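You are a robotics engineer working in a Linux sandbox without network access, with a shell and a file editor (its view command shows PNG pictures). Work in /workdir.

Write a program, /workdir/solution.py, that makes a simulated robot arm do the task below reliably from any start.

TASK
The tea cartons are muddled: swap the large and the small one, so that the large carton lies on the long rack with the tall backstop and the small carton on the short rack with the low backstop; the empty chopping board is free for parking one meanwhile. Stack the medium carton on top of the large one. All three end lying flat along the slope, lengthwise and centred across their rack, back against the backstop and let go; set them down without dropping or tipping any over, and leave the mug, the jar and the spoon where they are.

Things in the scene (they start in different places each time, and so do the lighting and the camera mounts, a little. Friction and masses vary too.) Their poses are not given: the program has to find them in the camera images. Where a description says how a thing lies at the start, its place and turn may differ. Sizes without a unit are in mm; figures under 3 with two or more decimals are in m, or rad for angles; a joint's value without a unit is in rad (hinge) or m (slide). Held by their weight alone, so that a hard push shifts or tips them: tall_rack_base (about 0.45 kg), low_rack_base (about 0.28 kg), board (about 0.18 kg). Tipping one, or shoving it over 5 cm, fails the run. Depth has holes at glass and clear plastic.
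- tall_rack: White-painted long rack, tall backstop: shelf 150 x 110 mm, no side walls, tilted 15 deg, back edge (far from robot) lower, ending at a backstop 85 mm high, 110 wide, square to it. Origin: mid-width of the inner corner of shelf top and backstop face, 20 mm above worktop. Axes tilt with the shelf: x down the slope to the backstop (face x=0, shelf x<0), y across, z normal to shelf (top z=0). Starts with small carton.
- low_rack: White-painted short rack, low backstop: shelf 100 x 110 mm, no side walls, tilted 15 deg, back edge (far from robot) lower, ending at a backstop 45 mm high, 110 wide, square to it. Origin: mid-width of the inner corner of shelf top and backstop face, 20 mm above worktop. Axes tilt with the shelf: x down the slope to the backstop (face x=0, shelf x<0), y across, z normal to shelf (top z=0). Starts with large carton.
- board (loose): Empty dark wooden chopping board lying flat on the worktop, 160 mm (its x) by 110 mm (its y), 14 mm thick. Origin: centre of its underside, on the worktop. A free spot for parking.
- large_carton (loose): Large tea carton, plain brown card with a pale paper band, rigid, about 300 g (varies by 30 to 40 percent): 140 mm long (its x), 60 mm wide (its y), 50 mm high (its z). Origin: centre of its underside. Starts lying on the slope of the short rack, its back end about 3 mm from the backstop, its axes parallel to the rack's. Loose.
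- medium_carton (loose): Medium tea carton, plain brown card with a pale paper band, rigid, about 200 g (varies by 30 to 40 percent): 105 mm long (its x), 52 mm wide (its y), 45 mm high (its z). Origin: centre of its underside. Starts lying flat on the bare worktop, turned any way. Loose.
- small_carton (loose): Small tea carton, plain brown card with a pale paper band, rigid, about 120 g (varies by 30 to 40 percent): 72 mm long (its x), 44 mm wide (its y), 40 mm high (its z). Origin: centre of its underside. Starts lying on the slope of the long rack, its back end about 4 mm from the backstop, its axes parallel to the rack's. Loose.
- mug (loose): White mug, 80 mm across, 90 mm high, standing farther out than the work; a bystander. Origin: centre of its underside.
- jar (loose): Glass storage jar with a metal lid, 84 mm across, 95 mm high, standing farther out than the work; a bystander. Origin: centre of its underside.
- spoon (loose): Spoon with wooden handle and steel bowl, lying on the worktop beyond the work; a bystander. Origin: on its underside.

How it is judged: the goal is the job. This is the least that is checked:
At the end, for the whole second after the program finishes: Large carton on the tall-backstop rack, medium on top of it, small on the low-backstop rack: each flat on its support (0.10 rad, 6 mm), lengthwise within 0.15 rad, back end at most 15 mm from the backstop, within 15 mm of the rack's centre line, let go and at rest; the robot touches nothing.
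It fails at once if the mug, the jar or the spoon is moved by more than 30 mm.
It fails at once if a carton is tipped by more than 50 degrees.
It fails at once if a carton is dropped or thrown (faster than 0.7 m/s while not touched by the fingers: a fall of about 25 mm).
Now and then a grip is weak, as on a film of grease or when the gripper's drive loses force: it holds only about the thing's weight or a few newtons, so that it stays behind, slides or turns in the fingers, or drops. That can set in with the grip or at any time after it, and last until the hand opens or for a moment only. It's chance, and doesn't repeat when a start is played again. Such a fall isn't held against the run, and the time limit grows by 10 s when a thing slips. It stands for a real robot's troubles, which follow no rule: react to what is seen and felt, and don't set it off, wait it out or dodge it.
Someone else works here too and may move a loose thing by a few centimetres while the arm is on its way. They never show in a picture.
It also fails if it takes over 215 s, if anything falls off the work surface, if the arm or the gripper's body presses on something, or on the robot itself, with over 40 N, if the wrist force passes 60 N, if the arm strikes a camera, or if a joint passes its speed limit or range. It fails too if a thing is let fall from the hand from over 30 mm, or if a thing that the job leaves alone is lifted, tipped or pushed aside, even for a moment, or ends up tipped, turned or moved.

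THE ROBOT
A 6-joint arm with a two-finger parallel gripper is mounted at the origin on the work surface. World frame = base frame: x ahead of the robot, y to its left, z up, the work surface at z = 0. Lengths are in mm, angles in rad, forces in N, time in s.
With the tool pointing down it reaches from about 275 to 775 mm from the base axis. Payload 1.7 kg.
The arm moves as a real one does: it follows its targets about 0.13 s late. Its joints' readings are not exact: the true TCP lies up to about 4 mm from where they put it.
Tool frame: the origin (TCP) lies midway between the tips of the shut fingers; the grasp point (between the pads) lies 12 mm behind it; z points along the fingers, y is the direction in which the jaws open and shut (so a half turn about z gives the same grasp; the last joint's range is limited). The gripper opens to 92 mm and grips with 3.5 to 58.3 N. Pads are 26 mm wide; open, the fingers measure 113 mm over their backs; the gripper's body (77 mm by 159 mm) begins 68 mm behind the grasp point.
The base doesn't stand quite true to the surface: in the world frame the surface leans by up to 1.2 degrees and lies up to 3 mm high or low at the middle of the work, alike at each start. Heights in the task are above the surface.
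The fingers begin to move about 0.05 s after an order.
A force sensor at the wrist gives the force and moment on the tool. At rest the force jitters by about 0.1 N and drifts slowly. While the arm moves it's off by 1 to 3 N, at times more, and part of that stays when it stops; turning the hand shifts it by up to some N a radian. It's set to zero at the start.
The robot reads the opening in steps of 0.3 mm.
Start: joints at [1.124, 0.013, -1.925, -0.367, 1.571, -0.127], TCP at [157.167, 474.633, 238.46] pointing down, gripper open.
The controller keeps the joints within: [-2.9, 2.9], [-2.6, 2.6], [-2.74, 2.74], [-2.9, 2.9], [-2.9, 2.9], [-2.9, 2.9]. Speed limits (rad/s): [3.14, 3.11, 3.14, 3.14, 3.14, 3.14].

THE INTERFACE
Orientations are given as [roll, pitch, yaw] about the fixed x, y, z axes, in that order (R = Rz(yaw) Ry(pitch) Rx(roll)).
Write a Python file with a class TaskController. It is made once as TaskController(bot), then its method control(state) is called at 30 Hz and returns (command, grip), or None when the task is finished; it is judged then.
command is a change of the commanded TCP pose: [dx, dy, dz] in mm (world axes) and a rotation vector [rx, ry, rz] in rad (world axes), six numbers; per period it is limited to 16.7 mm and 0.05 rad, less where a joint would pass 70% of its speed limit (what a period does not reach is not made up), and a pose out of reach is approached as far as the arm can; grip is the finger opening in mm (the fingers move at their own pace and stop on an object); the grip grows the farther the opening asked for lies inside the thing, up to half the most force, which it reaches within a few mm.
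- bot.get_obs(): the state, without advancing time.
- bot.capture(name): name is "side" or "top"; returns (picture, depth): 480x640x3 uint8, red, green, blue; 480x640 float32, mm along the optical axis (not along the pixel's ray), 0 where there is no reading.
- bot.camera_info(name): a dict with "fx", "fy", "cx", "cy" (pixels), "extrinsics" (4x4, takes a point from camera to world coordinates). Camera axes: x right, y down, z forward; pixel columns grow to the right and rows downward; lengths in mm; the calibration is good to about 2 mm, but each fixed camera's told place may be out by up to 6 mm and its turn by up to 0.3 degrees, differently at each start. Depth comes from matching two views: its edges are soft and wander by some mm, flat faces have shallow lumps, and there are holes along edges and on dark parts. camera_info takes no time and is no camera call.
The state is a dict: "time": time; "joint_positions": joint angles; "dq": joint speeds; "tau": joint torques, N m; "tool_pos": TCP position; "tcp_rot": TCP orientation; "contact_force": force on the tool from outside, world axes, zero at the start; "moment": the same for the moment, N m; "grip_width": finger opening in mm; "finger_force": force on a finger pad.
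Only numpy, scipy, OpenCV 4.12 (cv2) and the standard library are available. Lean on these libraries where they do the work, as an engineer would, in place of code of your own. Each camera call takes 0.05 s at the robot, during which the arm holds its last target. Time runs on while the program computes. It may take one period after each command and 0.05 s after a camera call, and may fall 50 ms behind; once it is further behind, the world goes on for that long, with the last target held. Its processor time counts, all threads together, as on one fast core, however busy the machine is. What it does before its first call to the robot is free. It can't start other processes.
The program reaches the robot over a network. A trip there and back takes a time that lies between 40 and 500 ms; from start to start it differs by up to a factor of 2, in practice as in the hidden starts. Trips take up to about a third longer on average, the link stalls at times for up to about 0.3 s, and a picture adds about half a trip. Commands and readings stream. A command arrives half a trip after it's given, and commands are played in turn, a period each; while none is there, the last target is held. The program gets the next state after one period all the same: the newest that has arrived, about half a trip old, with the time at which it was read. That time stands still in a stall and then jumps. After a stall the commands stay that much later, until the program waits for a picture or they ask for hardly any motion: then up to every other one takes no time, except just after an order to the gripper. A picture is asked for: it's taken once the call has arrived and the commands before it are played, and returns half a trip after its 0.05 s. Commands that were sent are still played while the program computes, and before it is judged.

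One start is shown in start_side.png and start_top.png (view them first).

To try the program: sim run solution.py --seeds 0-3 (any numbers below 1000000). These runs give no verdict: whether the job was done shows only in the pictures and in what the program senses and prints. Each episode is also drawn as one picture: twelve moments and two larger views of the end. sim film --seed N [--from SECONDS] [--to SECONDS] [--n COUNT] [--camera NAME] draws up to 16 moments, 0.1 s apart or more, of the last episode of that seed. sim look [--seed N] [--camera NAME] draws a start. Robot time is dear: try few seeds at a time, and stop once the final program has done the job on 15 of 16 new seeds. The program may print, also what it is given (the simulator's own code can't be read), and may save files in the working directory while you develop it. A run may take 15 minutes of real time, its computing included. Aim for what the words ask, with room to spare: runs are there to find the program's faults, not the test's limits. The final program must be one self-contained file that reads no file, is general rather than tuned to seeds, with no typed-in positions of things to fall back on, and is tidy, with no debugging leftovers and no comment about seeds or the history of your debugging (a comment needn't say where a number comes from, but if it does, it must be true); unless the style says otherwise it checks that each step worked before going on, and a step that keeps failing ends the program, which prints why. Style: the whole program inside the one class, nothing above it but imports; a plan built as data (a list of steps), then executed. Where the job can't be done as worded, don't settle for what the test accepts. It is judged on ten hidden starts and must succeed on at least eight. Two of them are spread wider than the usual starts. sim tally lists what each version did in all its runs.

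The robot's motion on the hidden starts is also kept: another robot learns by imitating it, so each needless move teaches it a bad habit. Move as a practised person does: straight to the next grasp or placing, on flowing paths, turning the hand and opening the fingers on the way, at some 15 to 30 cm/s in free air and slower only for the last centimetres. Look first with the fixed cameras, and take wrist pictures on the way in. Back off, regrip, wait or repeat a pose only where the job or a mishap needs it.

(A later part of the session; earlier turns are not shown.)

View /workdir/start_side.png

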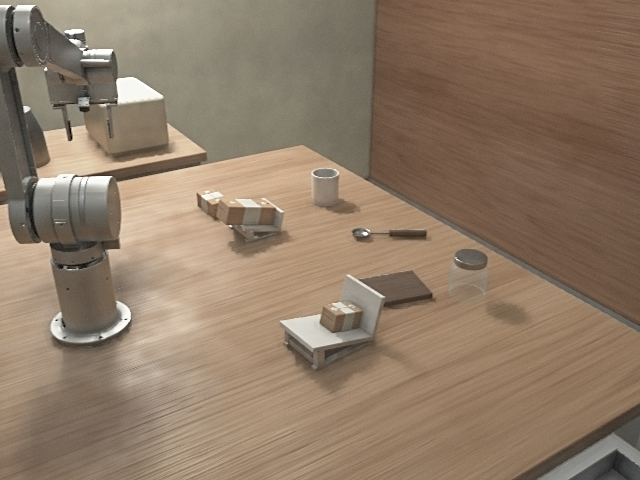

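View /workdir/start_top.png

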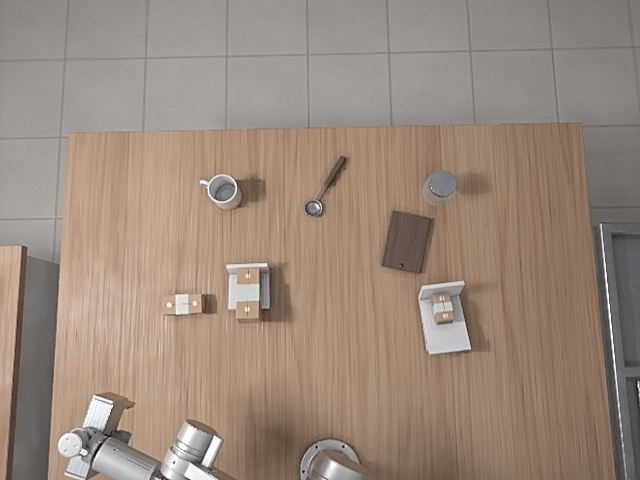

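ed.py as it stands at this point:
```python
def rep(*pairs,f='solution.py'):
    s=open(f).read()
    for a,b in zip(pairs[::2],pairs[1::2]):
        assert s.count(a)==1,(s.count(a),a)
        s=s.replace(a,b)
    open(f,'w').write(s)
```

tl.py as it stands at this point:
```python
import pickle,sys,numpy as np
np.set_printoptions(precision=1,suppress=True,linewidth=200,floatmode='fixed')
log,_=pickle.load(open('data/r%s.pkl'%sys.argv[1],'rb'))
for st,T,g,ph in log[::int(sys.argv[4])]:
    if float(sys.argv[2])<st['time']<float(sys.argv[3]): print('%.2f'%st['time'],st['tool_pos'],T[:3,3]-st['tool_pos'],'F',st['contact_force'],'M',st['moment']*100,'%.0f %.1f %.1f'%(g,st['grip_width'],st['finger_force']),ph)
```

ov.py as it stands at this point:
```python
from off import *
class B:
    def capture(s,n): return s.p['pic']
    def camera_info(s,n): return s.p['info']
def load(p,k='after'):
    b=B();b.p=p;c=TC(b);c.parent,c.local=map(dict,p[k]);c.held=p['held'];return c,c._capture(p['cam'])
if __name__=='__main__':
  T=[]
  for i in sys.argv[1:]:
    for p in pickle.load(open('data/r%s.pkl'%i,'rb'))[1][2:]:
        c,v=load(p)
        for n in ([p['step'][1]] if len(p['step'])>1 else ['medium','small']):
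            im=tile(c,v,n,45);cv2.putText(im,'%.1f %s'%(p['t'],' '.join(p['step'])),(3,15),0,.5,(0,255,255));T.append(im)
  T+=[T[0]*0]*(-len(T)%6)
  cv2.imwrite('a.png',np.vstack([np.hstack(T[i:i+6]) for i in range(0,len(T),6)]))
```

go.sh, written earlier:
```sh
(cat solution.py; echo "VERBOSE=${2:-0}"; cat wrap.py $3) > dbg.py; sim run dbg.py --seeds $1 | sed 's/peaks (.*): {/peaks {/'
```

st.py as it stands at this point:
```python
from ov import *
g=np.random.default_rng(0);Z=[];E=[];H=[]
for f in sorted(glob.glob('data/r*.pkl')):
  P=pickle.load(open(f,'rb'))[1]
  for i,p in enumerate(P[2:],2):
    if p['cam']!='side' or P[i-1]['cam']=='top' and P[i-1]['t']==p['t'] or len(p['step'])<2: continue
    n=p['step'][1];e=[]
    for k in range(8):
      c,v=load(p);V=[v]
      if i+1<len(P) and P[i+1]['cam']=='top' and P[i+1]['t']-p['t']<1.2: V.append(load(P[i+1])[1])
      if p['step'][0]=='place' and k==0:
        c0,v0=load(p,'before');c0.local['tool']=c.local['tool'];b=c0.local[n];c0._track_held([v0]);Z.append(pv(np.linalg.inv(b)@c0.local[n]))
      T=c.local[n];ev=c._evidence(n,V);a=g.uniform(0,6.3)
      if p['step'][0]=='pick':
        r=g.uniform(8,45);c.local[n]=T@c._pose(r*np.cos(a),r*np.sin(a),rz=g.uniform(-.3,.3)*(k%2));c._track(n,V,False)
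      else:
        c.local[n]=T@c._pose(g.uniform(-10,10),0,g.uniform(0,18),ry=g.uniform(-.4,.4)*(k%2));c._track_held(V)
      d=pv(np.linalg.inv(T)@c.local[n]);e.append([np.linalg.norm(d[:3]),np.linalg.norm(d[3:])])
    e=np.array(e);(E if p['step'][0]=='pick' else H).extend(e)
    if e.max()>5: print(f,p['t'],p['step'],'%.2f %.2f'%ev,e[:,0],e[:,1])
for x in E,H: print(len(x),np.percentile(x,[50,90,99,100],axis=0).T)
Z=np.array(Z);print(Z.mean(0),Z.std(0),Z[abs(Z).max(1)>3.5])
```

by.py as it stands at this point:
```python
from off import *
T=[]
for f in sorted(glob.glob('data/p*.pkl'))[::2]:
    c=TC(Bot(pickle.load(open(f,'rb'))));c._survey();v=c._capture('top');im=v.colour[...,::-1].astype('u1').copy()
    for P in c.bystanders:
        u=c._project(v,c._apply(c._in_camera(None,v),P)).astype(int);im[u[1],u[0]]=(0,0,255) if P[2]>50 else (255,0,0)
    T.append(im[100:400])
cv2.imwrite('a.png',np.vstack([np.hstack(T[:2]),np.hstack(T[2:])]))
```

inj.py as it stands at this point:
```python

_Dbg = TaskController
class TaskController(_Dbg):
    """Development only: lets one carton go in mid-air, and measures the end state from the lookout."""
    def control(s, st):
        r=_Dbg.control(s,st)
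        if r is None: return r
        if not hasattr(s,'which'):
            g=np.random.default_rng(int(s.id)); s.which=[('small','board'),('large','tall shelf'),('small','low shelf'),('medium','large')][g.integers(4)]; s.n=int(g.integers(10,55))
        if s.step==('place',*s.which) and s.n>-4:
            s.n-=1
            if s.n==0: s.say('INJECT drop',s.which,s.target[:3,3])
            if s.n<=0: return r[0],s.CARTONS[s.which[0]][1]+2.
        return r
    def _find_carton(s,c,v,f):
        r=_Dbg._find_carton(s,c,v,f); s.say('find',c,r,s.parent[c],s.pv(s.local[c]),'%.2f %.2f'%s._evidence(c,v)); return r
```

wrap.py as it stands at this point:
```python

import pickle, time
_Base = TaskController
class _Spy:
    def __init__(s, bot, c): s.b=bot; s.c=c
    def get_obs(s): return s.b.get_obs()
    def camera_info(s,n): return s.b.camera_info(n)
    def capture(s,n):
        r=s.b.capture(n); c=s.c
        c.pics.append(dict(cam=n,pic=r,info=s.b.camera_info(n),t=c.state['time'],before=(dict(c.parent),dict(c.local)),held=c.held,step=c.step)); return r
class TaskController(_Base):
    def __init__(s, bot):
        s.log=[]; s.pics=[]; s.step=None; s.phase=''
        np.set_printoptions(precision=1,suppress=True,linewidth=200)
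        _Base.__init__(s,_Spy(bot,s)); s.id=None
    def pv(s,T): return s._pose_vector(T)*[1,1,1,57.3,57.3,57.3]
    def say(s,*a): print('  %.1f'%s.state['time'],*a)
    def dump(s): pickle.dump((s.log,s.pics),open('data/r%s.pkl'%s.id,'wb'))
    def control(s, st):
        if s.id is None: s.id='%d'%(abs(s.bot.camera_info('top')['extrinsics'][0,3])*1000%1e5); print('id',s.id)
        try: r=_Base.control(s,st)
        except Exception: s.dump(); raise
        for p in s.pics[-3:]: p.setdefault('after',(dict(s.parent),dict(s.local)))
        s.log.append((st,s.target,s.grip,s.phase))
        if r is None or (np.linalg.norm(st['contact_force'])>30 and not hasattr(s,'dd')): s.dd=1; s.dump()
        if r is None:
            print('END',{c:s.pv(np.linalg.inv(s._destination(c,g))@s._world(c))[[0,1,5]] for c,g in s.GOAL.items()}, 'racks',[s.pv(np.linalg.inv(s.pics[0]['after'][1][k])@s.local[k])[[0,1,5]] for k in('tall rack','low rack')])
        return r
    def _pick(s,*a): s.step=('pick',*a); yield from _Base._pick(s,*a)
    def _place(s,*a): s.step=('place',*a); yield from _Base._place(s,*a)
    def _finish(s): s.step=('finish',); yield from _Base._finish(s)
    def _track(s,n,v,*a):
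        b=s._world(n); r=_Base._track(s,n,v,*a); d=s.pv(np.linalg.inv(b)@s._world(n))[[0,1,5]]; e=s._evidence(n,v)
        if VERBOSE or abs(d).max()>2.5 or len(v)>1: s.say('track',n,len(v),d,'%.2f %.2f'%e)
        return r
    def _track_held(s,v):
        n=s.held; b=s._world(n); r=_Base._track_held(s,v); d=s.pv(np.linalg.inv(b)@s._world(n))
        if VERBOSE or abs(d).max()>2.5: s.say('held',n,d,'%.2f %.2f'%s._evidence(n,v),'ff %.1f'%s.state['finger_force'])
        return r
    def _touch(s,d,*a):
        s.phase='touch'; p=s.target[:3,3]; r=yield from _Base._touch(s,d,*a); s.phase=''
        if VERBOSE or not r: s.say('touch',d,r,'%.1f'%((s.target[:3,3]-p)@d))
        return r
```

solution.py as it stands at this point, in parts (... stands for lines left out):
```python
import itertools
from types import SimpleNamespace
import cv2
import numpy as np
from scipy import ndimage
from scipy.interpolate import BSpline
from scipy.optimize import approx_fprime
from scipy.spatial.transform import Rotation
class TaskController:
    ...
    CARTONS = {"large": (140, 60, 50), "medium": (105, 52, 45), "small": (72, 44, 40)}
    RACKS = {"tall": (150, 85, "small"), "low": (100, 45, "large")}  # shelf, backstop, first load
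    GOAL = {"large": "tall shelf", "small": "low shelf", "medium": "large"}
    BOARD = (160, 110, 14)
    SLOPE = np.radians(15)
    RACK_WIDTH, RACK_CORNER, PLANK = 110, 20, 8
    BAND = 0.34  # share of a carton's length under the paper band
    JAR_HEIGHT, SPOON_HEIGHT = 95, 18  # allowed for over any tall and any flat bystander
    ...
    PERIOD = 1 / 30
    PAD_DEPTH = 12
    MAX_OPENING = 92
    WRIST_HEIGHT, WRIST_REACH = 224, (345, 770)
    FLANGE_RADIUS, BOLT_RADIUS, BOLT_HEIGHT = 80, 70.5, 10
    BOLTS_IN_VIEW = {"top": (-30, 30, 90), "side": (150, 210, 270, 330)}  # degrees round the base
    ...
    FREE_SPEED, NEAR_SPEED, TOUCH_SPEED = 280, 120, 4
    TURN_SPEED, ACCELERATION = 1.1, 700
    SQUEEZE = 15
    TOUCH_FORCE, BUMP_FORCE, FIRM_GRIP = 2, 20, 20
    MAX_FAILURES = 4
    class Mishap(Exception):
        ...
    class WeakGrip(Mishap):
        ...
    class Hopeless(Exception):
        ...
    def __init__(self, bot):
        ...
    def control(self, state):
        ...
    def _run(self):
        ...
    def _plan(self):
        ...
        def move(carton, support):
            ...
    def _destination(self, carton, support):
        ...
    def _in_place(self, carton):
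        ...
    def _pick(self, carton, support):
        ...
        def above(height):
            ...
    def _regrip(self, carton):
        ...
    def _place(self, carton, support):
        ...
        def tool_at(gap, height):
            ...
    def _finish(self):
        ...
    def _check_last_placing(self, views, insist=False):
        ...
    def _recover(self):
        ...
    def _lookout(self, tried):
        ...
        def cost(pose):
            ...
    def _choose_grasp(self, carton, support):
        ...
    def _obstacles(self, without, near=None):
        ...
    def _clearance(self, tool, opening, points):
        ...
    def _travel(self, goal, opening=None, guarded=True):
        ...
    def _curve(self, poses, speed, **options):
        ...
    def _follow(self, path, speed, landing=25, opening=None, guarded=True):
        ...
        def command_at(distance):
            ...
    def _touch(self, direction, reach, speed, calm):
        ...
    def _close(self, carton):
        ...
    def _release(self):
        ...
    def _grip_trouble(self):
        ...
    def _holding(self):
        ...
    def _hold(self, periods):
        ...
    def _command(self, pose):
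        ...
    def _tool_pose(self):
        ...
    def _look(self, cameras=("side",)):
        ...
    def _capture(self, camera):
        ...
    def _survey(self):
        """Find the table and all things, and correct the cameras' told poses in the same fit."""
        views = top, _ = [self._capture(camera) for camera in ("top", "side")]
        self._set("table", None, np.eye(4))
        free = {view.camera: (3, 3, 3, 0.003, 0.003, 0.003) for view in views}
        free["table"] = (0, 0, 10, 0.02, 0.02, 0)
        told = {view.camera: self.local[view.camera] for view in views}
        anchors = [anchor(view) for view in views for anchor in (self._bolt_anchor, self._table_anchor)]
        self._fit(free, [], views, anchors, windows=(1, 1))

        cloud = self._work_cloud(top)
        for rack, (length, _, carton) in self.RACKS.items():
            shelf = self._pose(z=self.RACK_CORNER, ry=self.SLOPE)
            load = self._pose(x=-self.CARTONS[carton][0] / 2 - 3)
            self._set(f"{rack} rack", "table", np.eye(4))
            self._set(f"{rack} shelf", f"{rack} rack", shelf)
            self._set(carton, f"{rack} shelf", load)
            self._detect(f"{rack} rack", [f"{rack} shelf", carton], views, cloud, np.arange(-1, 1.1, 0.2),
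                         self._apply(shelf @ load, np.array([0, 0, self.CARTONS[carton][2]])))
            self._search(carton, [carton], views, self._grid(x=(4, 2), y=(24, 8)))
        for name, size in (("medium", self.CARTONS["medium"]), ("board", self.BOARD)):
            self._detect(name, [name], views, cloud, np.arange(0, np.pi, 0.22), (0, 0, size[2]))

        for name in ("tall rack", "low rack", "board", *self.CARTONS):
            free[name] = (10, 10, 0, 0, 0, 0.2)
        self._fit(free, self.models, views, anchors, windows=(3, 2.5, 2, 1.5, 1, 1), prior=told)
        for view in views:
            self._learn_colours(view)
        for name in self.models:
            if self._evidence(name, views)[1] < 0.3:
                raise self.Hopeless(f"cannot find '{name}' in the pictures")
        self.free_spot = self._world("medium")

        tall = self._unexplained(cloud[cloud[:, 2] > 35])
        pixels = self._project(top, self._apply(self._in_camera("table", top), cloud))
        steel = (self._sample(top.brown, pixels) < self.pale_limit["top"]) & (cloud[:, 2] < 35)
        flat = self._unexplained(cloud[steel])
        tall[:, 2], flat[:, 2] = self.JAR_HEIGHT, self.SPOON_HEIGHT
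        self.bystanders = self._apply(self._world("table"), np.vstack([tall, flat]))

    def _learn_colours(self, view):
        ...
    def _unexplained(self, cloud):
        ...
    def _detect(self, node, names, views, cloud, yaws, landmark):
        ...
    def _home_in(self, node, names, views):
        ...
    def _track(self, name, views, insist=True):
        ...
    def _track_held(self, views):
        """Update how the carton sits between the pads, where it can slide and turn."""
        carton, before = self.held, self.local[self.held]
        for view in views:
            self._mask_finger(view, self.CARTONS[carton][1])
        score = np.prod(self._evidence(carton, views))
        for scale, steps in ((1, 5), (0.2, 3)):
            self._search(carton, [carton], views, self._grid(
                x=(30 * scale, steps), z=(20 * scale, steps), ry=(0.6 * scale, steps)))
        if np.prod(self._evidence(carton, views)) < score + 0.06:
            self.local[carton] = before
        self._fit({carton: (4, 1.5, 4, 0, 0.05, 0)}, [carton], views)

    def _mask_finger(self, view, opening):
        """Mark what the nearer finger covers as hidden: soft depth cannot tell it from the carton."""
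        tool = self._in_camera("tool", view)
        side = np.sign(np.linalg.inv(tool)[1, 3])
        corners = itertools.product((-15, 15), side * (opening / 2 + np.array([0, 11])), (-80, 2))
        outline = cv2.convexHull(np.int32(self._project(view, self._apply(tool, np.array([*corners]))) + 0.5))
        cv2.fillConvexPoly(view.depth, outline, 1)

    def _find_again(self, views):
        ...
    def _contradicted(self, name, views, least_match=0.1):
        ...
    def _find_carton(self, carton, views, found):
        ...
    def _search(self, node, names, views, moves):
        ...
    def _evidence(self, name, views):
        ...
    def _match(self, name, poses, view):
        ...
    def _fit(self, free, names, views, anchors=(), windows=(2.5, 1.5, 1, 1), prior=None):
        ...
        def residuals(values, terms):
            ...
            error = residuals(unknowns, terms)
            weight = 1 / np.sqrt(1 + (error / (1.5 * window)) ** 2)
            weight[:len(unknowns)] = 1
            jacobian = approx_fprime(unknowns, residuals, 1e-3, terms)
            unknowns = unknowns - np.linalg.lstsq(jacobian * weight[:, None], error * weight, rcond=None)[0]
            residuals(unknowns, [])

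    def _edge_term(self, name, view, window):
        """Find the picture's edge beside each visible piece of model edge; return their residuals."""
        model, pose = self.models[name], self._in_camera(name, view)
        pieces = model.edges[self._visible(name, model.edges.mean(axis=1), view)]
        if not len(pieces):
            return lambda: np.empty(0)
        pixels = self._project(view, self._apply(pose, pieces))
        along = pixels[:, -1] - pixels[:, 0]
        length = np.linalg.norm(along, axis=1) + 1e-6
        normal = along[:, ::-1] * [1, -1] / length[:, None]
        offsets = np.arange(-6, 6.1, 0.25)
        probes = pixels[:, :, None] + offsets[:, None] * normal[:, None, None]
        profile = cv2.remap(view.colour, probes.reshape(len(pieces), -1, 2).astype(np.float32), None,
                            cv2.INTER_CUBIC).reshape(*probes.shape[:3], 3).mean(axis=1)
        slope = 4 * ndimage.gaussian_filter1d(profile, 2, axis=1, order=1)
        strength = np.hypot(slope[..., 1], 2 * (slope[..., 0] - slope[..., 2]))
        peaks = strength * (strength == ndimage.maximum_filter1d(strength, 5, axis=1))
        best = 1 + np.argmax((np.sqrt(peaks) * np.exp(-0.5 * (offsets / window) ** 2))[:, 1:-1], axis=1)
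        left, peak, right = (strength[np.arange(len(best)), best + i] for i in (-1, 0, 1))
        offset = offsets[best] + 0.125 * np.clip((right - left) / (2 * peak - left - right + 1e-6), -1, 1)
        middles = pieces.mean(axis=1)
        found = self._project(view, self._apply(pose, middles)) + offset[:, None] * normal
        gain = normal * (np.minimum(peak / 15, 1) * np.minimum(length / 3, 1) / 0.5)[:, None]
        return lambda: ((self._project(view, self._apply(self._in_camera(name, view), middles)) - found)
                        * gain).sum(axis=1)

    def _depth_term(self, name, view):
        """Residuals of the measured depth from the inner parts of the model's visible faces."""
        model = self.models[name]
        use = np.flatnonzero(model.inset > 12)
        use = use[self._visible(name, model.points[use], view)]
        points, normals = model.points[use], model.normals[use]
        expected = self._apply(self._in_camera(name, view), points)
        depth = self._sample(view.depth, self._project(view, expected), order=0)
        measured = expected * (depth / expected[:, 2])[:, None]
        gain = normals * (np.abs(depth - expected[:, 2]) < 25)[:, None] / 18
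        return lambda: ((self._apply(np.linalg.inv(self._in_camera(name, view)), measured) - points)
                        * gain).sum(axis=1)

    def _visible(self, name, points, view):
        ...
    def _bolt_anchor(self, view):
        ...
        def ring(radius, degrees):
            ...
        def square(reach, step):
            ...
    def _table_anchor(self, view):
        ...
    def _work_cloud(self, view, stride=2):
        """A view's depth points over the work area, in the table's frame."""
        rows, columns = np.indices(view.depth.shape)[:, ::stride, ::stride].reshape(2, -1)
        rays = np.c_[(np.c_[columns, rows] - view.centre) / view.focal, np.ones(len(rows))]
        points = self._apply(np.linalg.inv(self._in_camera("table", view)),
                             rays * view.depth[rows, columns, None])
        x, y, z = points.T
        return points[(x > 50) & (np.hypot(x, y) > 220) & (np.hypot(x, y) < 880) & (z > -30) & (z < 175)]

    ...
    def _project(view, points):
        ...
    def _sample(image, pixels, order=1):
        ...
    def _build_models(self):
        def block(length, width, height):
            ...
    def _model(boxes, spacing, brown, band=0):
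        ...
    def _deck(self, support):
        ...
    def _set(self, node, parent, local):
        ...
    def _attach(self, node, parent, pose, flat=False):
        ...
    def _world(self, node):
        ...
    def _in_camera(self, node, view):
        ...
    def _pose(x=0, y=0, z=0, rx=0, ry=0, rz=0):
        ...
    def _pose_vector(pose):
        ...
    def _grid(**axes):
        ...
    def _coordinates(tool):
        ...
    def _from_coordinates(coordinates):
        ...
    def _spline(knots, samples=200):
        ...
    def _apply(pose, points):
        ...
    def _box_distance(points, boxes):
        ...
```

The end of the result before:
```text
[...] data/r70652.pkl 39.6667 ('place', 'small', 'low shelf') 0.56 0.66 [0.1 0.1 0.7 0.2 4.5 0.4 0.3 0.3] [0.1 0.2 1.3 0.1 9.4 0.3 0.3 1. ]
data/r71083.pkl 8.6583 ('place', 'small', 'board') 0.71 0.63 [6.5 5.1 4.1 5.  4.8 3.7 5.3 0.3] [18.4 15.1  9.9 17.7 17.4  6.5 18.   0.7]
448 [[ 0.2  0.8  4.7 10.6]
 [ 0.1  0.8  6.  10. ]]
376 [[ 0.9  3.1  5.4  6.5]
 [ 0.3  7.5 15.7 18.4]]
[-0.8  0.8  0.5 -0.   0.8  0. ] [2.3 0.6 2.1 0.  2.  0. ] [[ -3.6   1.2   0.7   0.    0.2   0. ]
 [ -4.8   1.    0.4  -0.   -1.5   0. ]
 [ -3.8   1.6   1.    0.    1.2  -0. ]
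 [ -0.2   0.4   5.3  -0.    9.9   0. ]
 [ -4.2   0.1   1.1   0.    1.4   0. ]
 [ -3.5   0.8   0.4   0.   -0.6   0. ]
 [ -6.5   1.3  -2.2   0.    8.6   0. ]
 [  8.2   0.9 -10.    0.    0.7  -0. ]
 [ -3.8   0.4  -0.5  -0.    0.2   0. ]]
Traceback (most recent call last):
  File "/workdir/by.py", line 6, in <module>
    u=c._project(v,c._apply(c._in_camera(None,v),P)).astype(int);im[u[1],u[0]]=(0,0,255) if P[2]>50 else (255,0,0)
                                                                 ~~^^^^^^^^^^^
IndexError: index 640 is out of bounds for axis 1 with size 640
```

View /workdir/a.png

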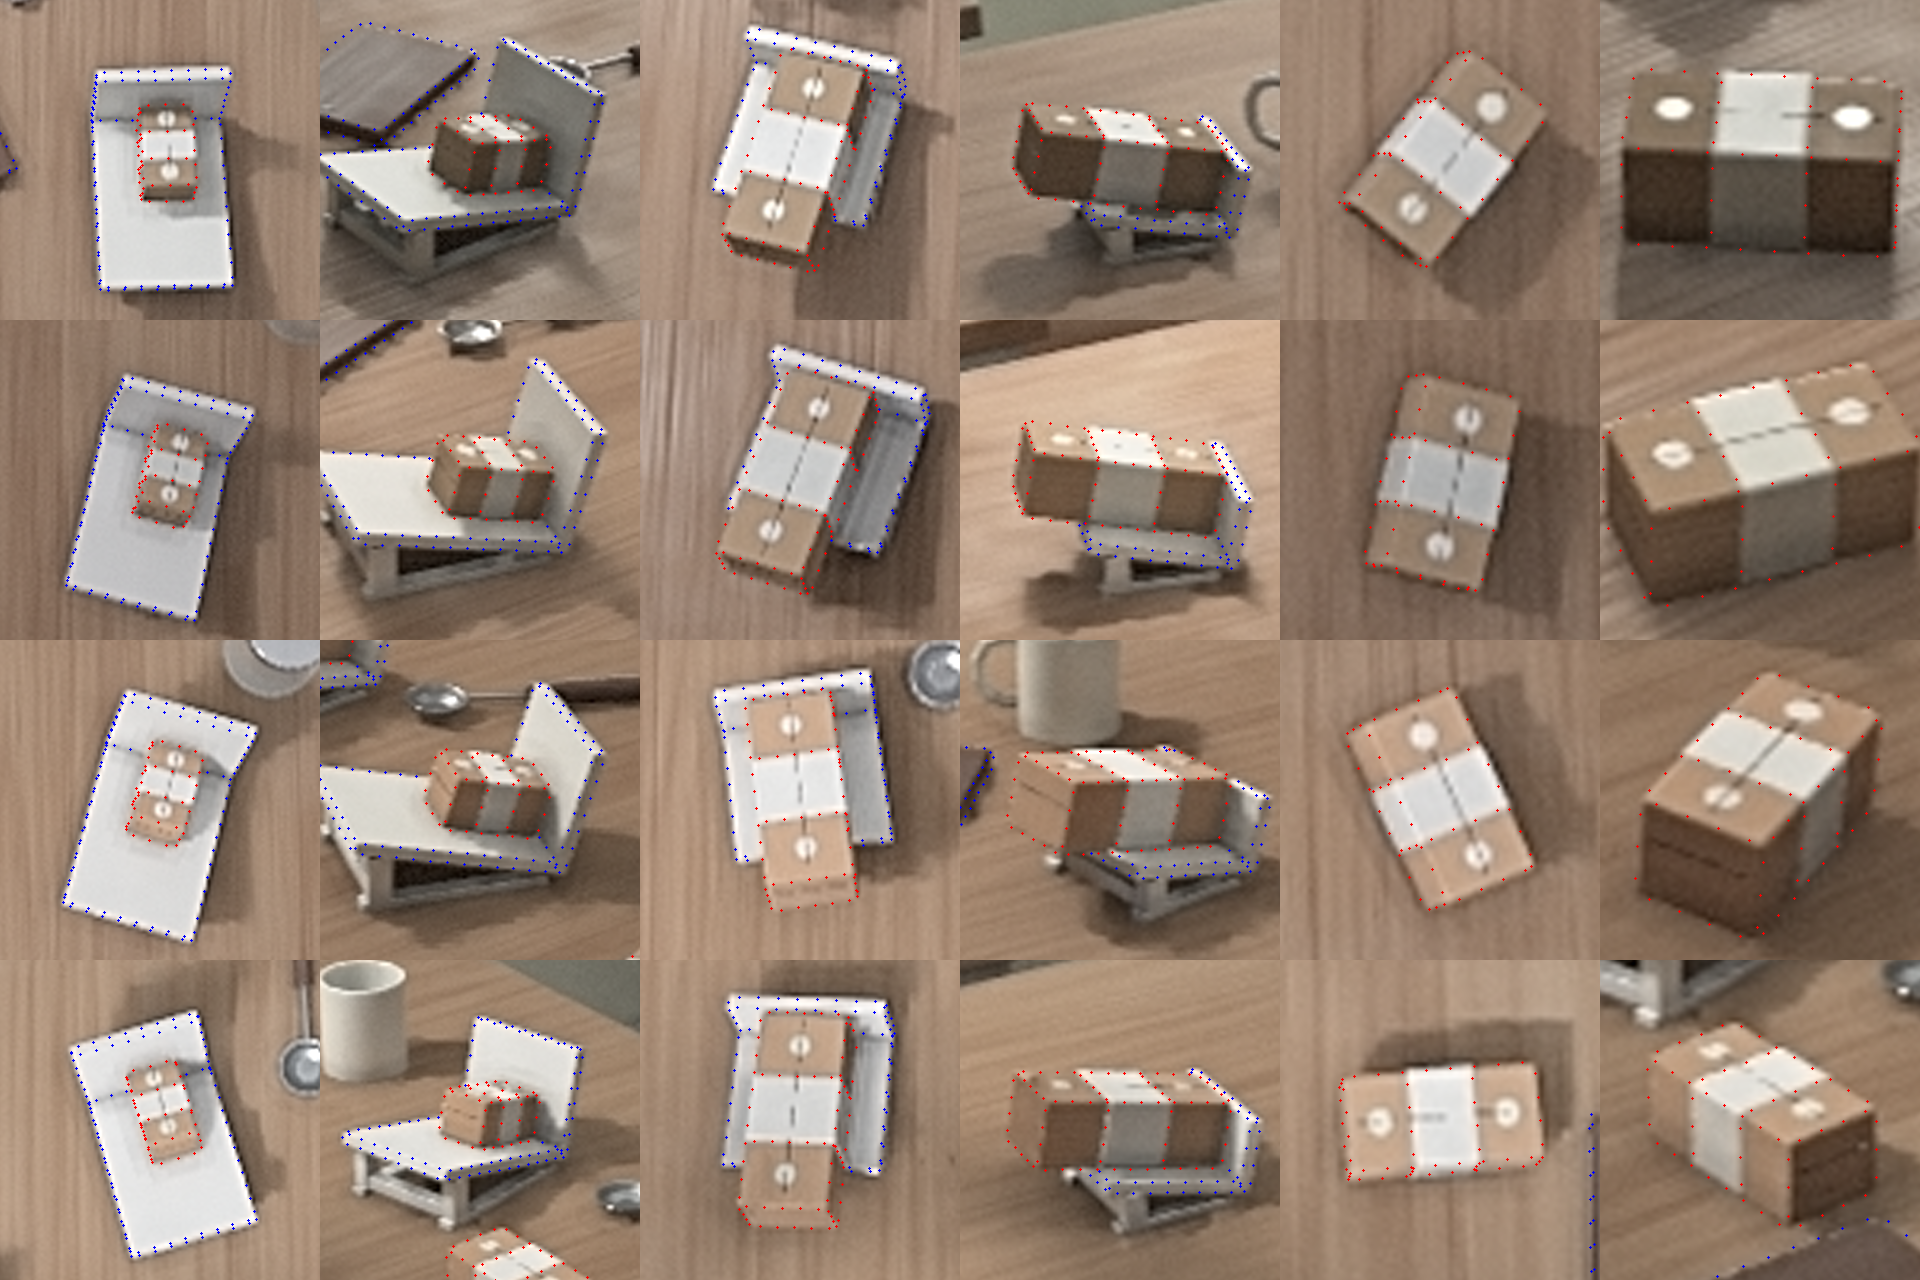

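```bash
cd /workdir; python3 - <<'E'
from ed import rep
s=open('solution.py').read()
def between(a,b): return s[s.index(a):s.index(b)]
rep(between("        score = np.prod(self._evidence(carton, views))","    def _mask_finger"),
'''        centre = self._pose(z=self.CARTONS[carton][2] / 2)

        def settled(handicap):
            self._fit({carton: (4, 1.5, 4, 0, 0.05, 0)}, [carton], views, windows=(2, 1.2, 1))
            score = np.prod(self._evidence(carton, views)) + self._edge_support(carton, views[0])
            return score - handicap, self.local[carton]

        guesses = [settled(0)]
        for turn in np.linspace(-0.6, 0.6, 9):
            self.local[carton] = before @ centre @ self._pose(ry=turn) @ np.linalg.inv(centre)
            self._search(carton, [carton], views, self._grid(x=(28, 7), z=(24, 6)))
            guesses.append(settled(0.04 + 0.1 * abs(turn)))
        self.local[carton] = max(guesses, key=lambda guess: guess[0])[1]

''',
'''    def _edge_term(self, name, view, window):
        """Find the picture's edge beside each visible piece of model edge; return their residuals."""
''','''    def _edge_term(self, name, view, window):
        """Residuals of the model's visible edges from the picture's."""
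        middles, normal, offset, trust = self._find_edges(name, view, window)

        def pixels():
            return self._project(view, self._apply(self._in_camera(name, view), middles))

        found = pixels() + offset[:, None] * normal
        return lambda: ((pixels() - found) * normal).sum(axis=1) * trust / 0.5

    def _edge_support(self, name, view):
        """Roughly the share of the model's near-side edges that lie on an edge in the picture."""
        _, _, offset, trust = self._find_edges(name, view, 1)
        return 2 * trust @ np.exp(-(offset / 0.7) ** 2) / len(self.models[name].edges)

    def _find_edges(self, name, view, window):
        """Per visible piece of model edge: middle, normal, offset of the picture's edge, trust in it."""
''',
"            return lambda: np.empty(0)\n","            return np.empty((0, 3)), np.empty((0, 2)), np.empty(0), np.empty(0)\n",
between("        middles = pieces.mean(axis=1)","    def _depth_term"),
"        return pieces.mean(axis=1), normal, offset, np.minimum(peak / 15, 1) * np.minimum(length / 3, 1)\n\n")
rep("b=c0.local[n];c0._track_held([v0]);","b=c0.local[n];t0=time.process_time();c0._track_held([v0]);tt=time.process_time()-t0;",f='st.py')
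rep("im[u[1],u[0]]","im[min(479,u[1]),min(639,u[0])]",f='by.py')
E
echo "print(tt)">>st.py; python3 st.py | grep -v pick; python3 by.py
```

View /workdir/a.png

```text
data/r34951.pkl 28.2917 ('place', 'small', 'low shelf') 0.78 0.38 [0.5 7.1 1.1 0.6 1.9 0.3 0.5 0.5] [1.5 0.3 1.3 0.7 2.7 1.  1.6 2.3]
data/r44251.pkl 37.1917 ('place', 'small', 'low shelf') 0.76 0.42 [4.9 3.9 3.4 2.2 4.6 9.4 3.6 6.6] [0.9 1.4 0.4 3.8 2.2 7.9 1.3 3.3]
data/r45311.pkl 27.2333 ('place', 'small', 'low shelf') 0.67 0.53 [0.3 3.3 0.3 2.5 0.3 1.  0.7 3.1] [0.1 7.2 0.1 7.1 1.2 2.8 2.1 6.7]
data/r70652.pkl 9.4083 ('place', 'small', 'board') 0.70 0.70 [3.  2.4 2.9 3.  1.7 2.9 3.3 3. ] [5.5 5.1 5.4 5.8 2.2 5.4 5.5 6.4]
448 [[ 0.2  0.8  4.7 10.6]
 [ 0.1  0.8  6.  10. ]]
376 [[0.9 2.1 4.7 9.4]
 [0.3 2.1 6.5 7.9]]
[-0.7  0.8  0.4  0.   0.4  0. ] [2.1 0.5 1.9 0.  0.8 0. ] [[ -3.5   1.1   0.7  -0.    0.1   0. ]
 [ -5.1   1.    0.5   0.   -0.9   0. ]
 [ -3.7   1.7   0.9   0.    1.   -0. ]
 [ -3.8   0.3   1.    0.    1.3   0. ]
 [  8.1   1.  -10.2   0.    0.1  -0. ]
 [ -3.6   0.3  -0.5  -0.    0.3   0. ]]
0.10991564999999781
```

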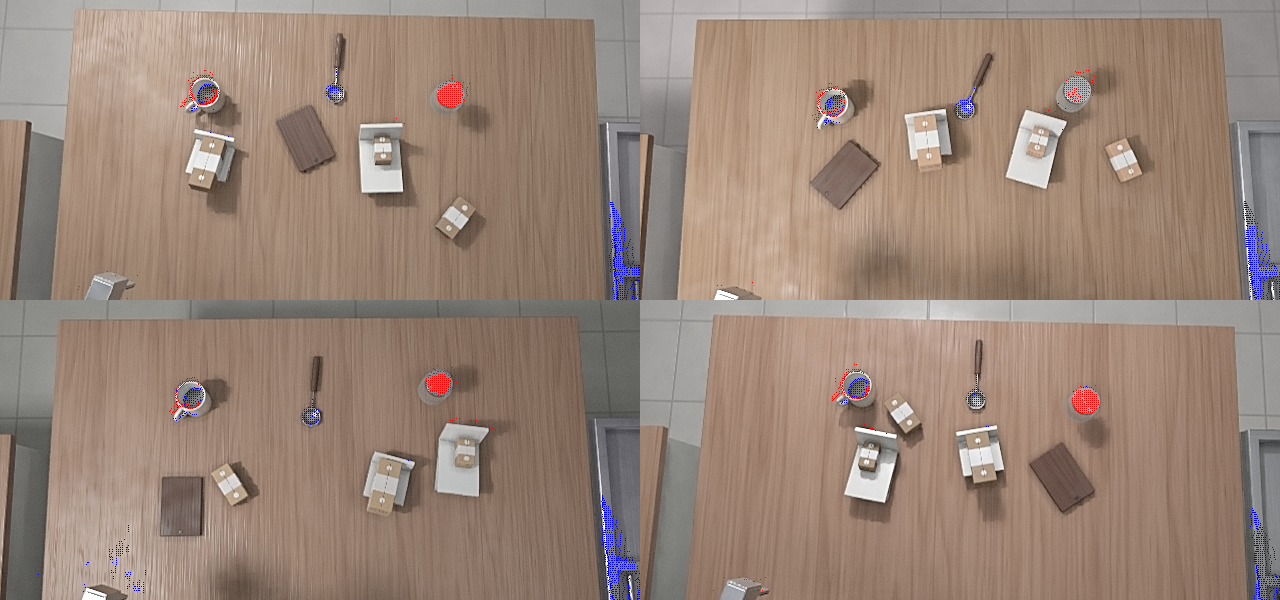

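```bash
cd /workdir; python3 - <<'E'
from ed import rep
rep('< self.pale_limit["top"]) & (cloud[:, 2] < 35)','< self.pale_limit["top"] - 0.05) & (cloud[:, 2] > 0)',
"        return points[(x > 50) & (np.hypot(x, y) > 220) & (np.hypot(x, y) < 880) & (z > -30) & (z < 175)]",
"        radius = np.hypot(x, y)\n        return points[(x > 50) & (np.abs(y) < 730) & (radius > 220) & (radius < 880) & (z > -30) & (z < 175)]")
E
cat > inj.py <<'E'

_Dbg = TaskController
class TaskController(_Dbg):
    def control(s, st):
        r=_Dbg.control(s,st)
        if r is None: return r
        if not hasattr(s,'which'):
            A=[('small','board'),('large','tall shelf'),('small','low shelf'),('medium','large')]
            g=np.random.default_rng(int(s.id)); k=g.integers(1,4); s.which=A[k]; s.weak=A[k-1]; s.d=g.uniform(10,50); s.n=5; s.w=0
        if s.step==('place',*s.weak) and s.w>=0:
            s.w+=1
            if not s.held: s.w=-1
            else:
                if s.w==6: s.say('INJECT weak'); s.FIRM_GRIP=100
                return r[0],s.CARTONS[s.weak[0]][1]-.3
        s.FIRM_GRIP=20
        if s.step==('place',*s.which) and s.n>0 and np.linalg.norm((s.target-s._destination(*s.which))[:2,3])<s.d+10:
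            s.n-=1
            if s.n==4: s.say('INJECT drop',s.which,s.target[:3,3],s.d)
            return r[0],s.CARTONS[s.which[0]][1]+2.
        return r
    def _find_carton(s,c,v,f):
        r=_Dbg._find_carton(s,c,v,f); s.say('find',c,r,s.parent[c],s.pv(s.local[c]),'%.2f %.2f'%s._evidence(c,v)); return r
E
sed -i 's/ or len(v)>1: s.say/: s.say/' wrap.py; sh go.sh 12-15 0 inj.py
```

```text
seed 12: stopped at 77.03 s: the force at the wrist passed 60 N (77.03 s, 2.57 s of it while the program computed)
  peaks {'wrist_N': 62.13, 'joint_speed': 0.33}
  printed:
    id 53554
      25.3 INJECT weak
    The grip on the small carton feels weak; gripping it afresh.
      41.2 INJECT drop ('medium', 'large') [570.9 315.6 151.1] 38.828589381135
    41.7 s, step ('place', 'medium', 'large'): the carton slipped out of the fingers
      46.2 track low shelf 2 [-0.2 -4.3 -2.6] 0.70 0.76
      46.2 find medium True table [556.7 273.6   0.    0.    0.  158.2] 0.97 0.79
    52.2 s, step ('place', 'medium', 'large'): the hand bumped into something
      57.3 track tall shelf 2 [ 1.  -5.1 -8.3] 0.48 0.55
      57.3 track low shelf 2 [ 1.6 -1.6 -3.4] 0.67 -0.44
      57.3 find medium True table [551.9 279.1   0.    0.    0.  156.5] 0.98 0.78
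      57.3 find small True low shelf [-83.3 -26.5 -11.3  -0.6  -2.4  16.9] 0.99 0.68
      59.8 track small 1 [ 0.8  2.7 -0.1] 0.81 0.72
    The grip on the small carton feels weak; gripping it afresh.
      62.6 touch [-0. -0. -1.] False 2.4
      65.2 held small [ 2.9  0.3  0.8  0.  -5.  -0. ] 0.39 0.47 ff 29.1
      65.2 track low shelf 1 [-11.5 -14.7  -7.1] 0.70 0.72
      70.2 touch [-0.2  0.1 -1. ] False 14.0
    70.2 s, step ('place', 'small', 'low shelf'): felt nothing under the carton
      75.0 find small True table [453.8 212.9  10.6   1.6  -5.5 160.9] 0.98 0.62
seed 13: ran (28.87 s, 0.77 s of it while the program computed)
  peaks {'wrist_N': 7.16, 'joint_speed': 0.41}; upsets: ['medium_carton was moved 32 mm at 1.9 s']
  printed:
    id 68158
      6.1 INJECT weak
    The grip on the small carton feels weak; gripping it afresh.
      12.6 held small [ 2.1  1.2  2.9 -0.  -0.2  0. ] 0.48 0.59 ff 29.1
      19.4 INJECT drop ('large', 'tall shelf') [513.8 104.9 119.6] 48.29879159978321
    19.9 s, step ('place', 'large', 'tall shelf'): the carton slipped out of the fingers
      23.3 track medium 2 [ 9.8 30.3 -0.5] 0.97 0.63
      23.3 find large True table [511.8  36.1   7.4  -0.2   4.  173.3] 0.96 0.55
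    Stopped: the large carton lies on its side and cannot be righted
    END {'large': array([  -2.5, -117.4,    0.2]), 'small': array([ -36.6, -280.8,    4.8]), 'medium': array([-251.5,  149.1,  171.4])} racks [array([0.3, 0.4, 0.3]), array([-2.1,  0.2,  0.2])]
seed 14: ran (61.0 s, 1.7 s of it while the program computed)
  peaks {'wrist_N': 44.6, 'joint_speed': 0.35}
  printed:
    id 65090
      6.6 INJECT weak
    The grip on the small carton feels weak; gripping it afresh.
      12.8 held small [-0.4  1.2  3.2 -0.  -0.2  0. ] 0.54 0.76 ff 29.1
      22.3 INJECT drop ('large', 'tall shelf') [463.3 -13.7 117.4] 43.43964464196545
    22.9 s, step ('place', 'large', 'tall shelf'): the carton slipped out of the fingers
      27.3 track tall shelf 2 [ 0.9  4.2 -0.3] 0.71 0.75
      27.3 find large True tall shelf [-70.7  39.9   0.    0.    0.   -4. ] 0.98 0.81
      45.0 held small [-3.4  0.4 -1.1  0.   0.3  0. ] 0.51 0.64 ff 29.1
    Done: all three cartons are seen in place.
    END {'large': array([1.4, 1.1, 0.8]), 'small': array([ 0.6,  1.7, -0.8]), 'medium': array([ 0.6,  0.9, -0.4])} racks [array([ 1. ,  4. , -0.7]), array([-0.9, -0.3,  0.5])]
seed 15: ran (59.53 s, 2.03 s of it while the program computed)
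  peaks {'wrist_N': 9.48, 'joint_speed': 0.38}
  printed:
    id 41300
      26.5 INJECT weak
    The grip on the small carton feels weak; gripping it afresh.
      41.3 INJECT drop ('medium', 'large') [479.9 -35.7 153. ] 44.93682362759908
    42.0 s, step ('place', 'medium', 'large'): the carton slipped out of the fingers
      46.5 track large 2 [-0.5 -2.6  0.7] 0.97 0.80
      46.5 find medium True table [526.2  50.3   0.    0.    0.  148.2] 0.98 0.80
    Done: all three cartons are seen in place.
    END {'large': array([ 0. , -1.7,  0.3]), 'small': array([ 0.1,  1.4, -0.2]), 'medium': array([0.2, 1.7, 0.2])} racks [array([ 1.2, -3.3, -0.6]), array([-1. , -1.1, -0.3])]
seed 12 drawn, picture: /workdir/pics/film_24_12.png
seed 13 drawn, picture: /workdir/pics/film_24_13.png
seed 14 drawn, picture: /workdir/pics/film_24_14.png
seed 15 drawn, picture: /workdir/pics/film_24_15.png
4 run
```

```bash
cd /workdir; python3 tl.py 53554 49.5 53 3; python3 - <<'E'
import pickle,numpy as np
log,P=pickle.load(open('data/r65090.pkl','rb'))
t=max(log,key=lambda l:np.linalg.norm(l[0]['contact_force']))[0]['time'];print(t)
import os;os.system('python3 tl.py 65090 %f %f 3'%(t-2.2,t+.8))
E
sim film --seed 12 --from 41 --to 56 --n 16; python3 ov.py 53554 68158
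```

View /workdir/a.png

```text
49.62 [566.6 270.0  63.6] [-0.3 -0.3 -3.1] F [-1.2 -0.2  3.4] M [-24.8  24.4  -0.5] 84 84.0 1.3 
49.72 [566.6 270.0  63.6] [ -0.3  -0.6 -10.9] F [-1.0 -0.2  3.5] M [-26.5  23.7  -0.7] 84 84.0 1.3 
49.82 [566.6 270.0  63.6] [ -0.3  -1.0 -22.1] F [-1.0 -0.3  3.7] M [-30.3  24.8   0.0] 84 84.0 1.5 
49.92 [567.4 270.0  63.1] [ -1.0  -1.4 -30.9] F [-0.2 -1.7  8.5] M [-77.3  16.1   8.9] 84 84.0 3.9 
50.02 [570.3 270.5  61.4] [ -3.8  -2.1 -35.1] F [ 3.7 -0.5 15.7] M [-81.3 -42.8  20.3] 84 84.0 7.5 
50.12 [570.8 270.5  52.5] [ -4.3  -2.2 -29.4] F [1.2 0.7 3.8] M [-14.5 -19.7   6.3] 84 84.0 1.6 
50.22 [568.5 269.7  40.8] [ -2.0  -1.5 -18.5] F [1.1 0.7 3.3] M [ -8.9 -19.5   5.7] 84 84.0 1.6 
50.32 [567.5 269.3  32.8] [ -1.0  -1.1 -10.4] F [-0.7 -0.5  9.5] M [ 38.2 -10.9   2.7] 37 84.0 6.1 
50.42 [570.1 270.7  31.8] [-3.6 -2.5 -9.5] F [-7.1 -2.4 29.5] M [ 78.6 102.0  31.7] 37 84.0 13.3 
21.38 [372.5 350.1 101.0] [  30.7 -120.4    7.9] F [-0.6  0.5 -2.1] M [ 2.2 -0.1  0.6] 45 59.8 29.1 
21.48 [378.6 322.9 103.7] [  31.3 -120.4    6.4] F [-0.5  0.3 -2.5] M [-0.6 -1.9  0.2] 45 59.8 29.1 
21.57 [384.5 295.4 104.2] [  32.1 -120.0    7.1] F [ 0.3  0.3 -4.1] M [-0.4 -1.1 -1.1] 45 59.8 29.1 
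21.68 [391.3 268.4 105.3] [  32.0 -120.1    7.2] F [ 0.3  0.0 -2.6] M [-0.3 -1.3 -0.3] 45 59.8 29.1 
21.77 [398.1 241.5 106.6] [  31.9 -120.3    7.2] F [ 0.4  0.9 -2.5] M [-0.6 -1.3 -0.2] 45 59.8 29.1 
21.88 [404.9 214.5 107.9] [  31.8 -120.4    7.1] F [ 0.3  0.2 -3.3] M [-0.1 -1.2 -1.8] 45 59.8 29.1 
21.98 [411.7 187.6 109.2] [  31.6 -120.6    7.0] F [ 0.5  0.3 -2.9] M [-0.7 -0.7  0.1] 45 59.8 29.1 
22.07 [418.9 160.7 110.7] [  31.2 -120.9    6.7] F [ 0.4  0.3 -3.1] M [-1.9 -0.7 -0.5] 45 59.8 29.1 
22.18 [426.3 133.9 112.5] [  30.5 -121.1    6.0] F [-0.3  0.7 -3.2] M [-0.7 -1.8 -0.6] 45 59.8 29.1 
22.27 [433.2 106.9 113.8] [  30.0 -120.6    3.6] F [-0.1 -0.1 -2.3] M [-0.8 -4.1  0.7] 45 59.8 29.1 
22.37 [438.1  82.0 113.7] [  30.6 -117.6   -0.9] F [ 0.0 -0.1 -2.8] M [-2.4  1.8  0.4] 45 59.8 29.1 
22.48 [445.1  52.9 115.9] [  26.9 -102.3  -10.6] F [-0.2  0.9 -3.2] M [-1.4  0.6 -0.3] 45 59.8 29.1 
22.57 [452.2  28.2 118.5] [ 21.3 -83.7 -21.2] F [ 0.6  0.3 -2.4] M [-2.2 -1.6  0.5] 45 59.8 29.1 
22.68 [460.1  -0.5 119.0] [ 14.0 -56.9 -27.7] F [ 0.2 -0.0  0.4] M [-3.3 -2.8  0.0] 45 61.6 0.0 
22.77 [465.7 -23.7 115.7] [  8.4 -34.0 -27.8] F [ 0.4 -0.2 -0.3] M [-5.5 -1.6 -0.5] 45 61.9 0.0 
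22.87 [469.7 -39.4 110.0] [  4.5 -18.4 -23.0] F [ 0.2 -0.3 -0.1] M [-6.2 -2.2 -0.7] 86 49.6 0.0 
22.98 [471.7 -49.6 100.9] [  2.4  -8.2 -13.9] F [-0.0  0.6 -0.2] M [-3.9 -1.2 -0.1] 86 45.4 0.0 
23.07 [473.2 -53.3  94.4] [ 1.0 -4.4 -7.4] F [-12.9   4.6  29.7] M [166.7 292.4  20.8] 86 45.1 13.8 
23.18 [477.4 -55.1  94.3] [-3.2 -2.7 -7.3] F [-9.5  4.7 32.1] M [168.5 236.8  17.5] 86 45.1 14.6 
23.27 [479.0 -57.9  94.8] [-4.9  0.1 -7.8] F [-5.6 -9.8 30.9] M [-112.3  145.1   24.3] 86 54.1 14.0 
23.48 [480.6 -58.8  96.1] [-6.5  1.0 -8.0] F [-11.9  -5.9  42.5] M [ 56.0 298.7  55.2] 86 85.2 18.4 
23.58 [480.7 -58.8  96.1] [-6.5  1.0 -3.5] F [-11.6  -5.8  42.6] M [ 59.3 299.2  55.9] 86 85.8 18.5 
23.68 [480.7 -58.8  96.1] [-6.6  1.0  6.0] F [-11.7  -5.9  42.3] M [ 59.5 299.8  55.3] 86 85.8 18.5 
23.77 [480.6 -58.8  96.1] [-6.7  0.9 23.3] F [-11.8  -5.7  42.5] M [ 59.1 300.1  56.6] 86 85.8 18.5 
23.88 [480.6 -58.7  96.1] [-7.1  0.7 47.3] F [-9.8 -5.5 39.7] M [ 51.7 255.8  47.3] 86 85.8 17.2 
23.98 [479.2 -57.7  96.4] [-6.6 -0.6 74.5] F [ 5.3 -1.6 12.3] M [ 16.8 -83.9 -20.8] 86 85.8 6.3 
24.08 [473.8 -56.4  97.6] [ -2.7  -2.5 101.3] F [ 0.3  0.3 -0.9] M [-0.1  0.8 -0.7] 86 86.1 0.0 
24.18 [471.1 -55.6 108.5] [ -2.2  -4.1 118.2] F [-0.4  0.4 -1.3] M [-1.4 -0.1 -0.5] 86 86.1 0.0 
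24.27 [471.5 -55.8 128.1] [ -6.1  -5.3 126.0] F [ 0.2  0.3 -0.5] M [-1.7 -1.5  0.5] 86 86.1 0.0 
23.4833
picture: /workdir/pics/part_1_12.png
```

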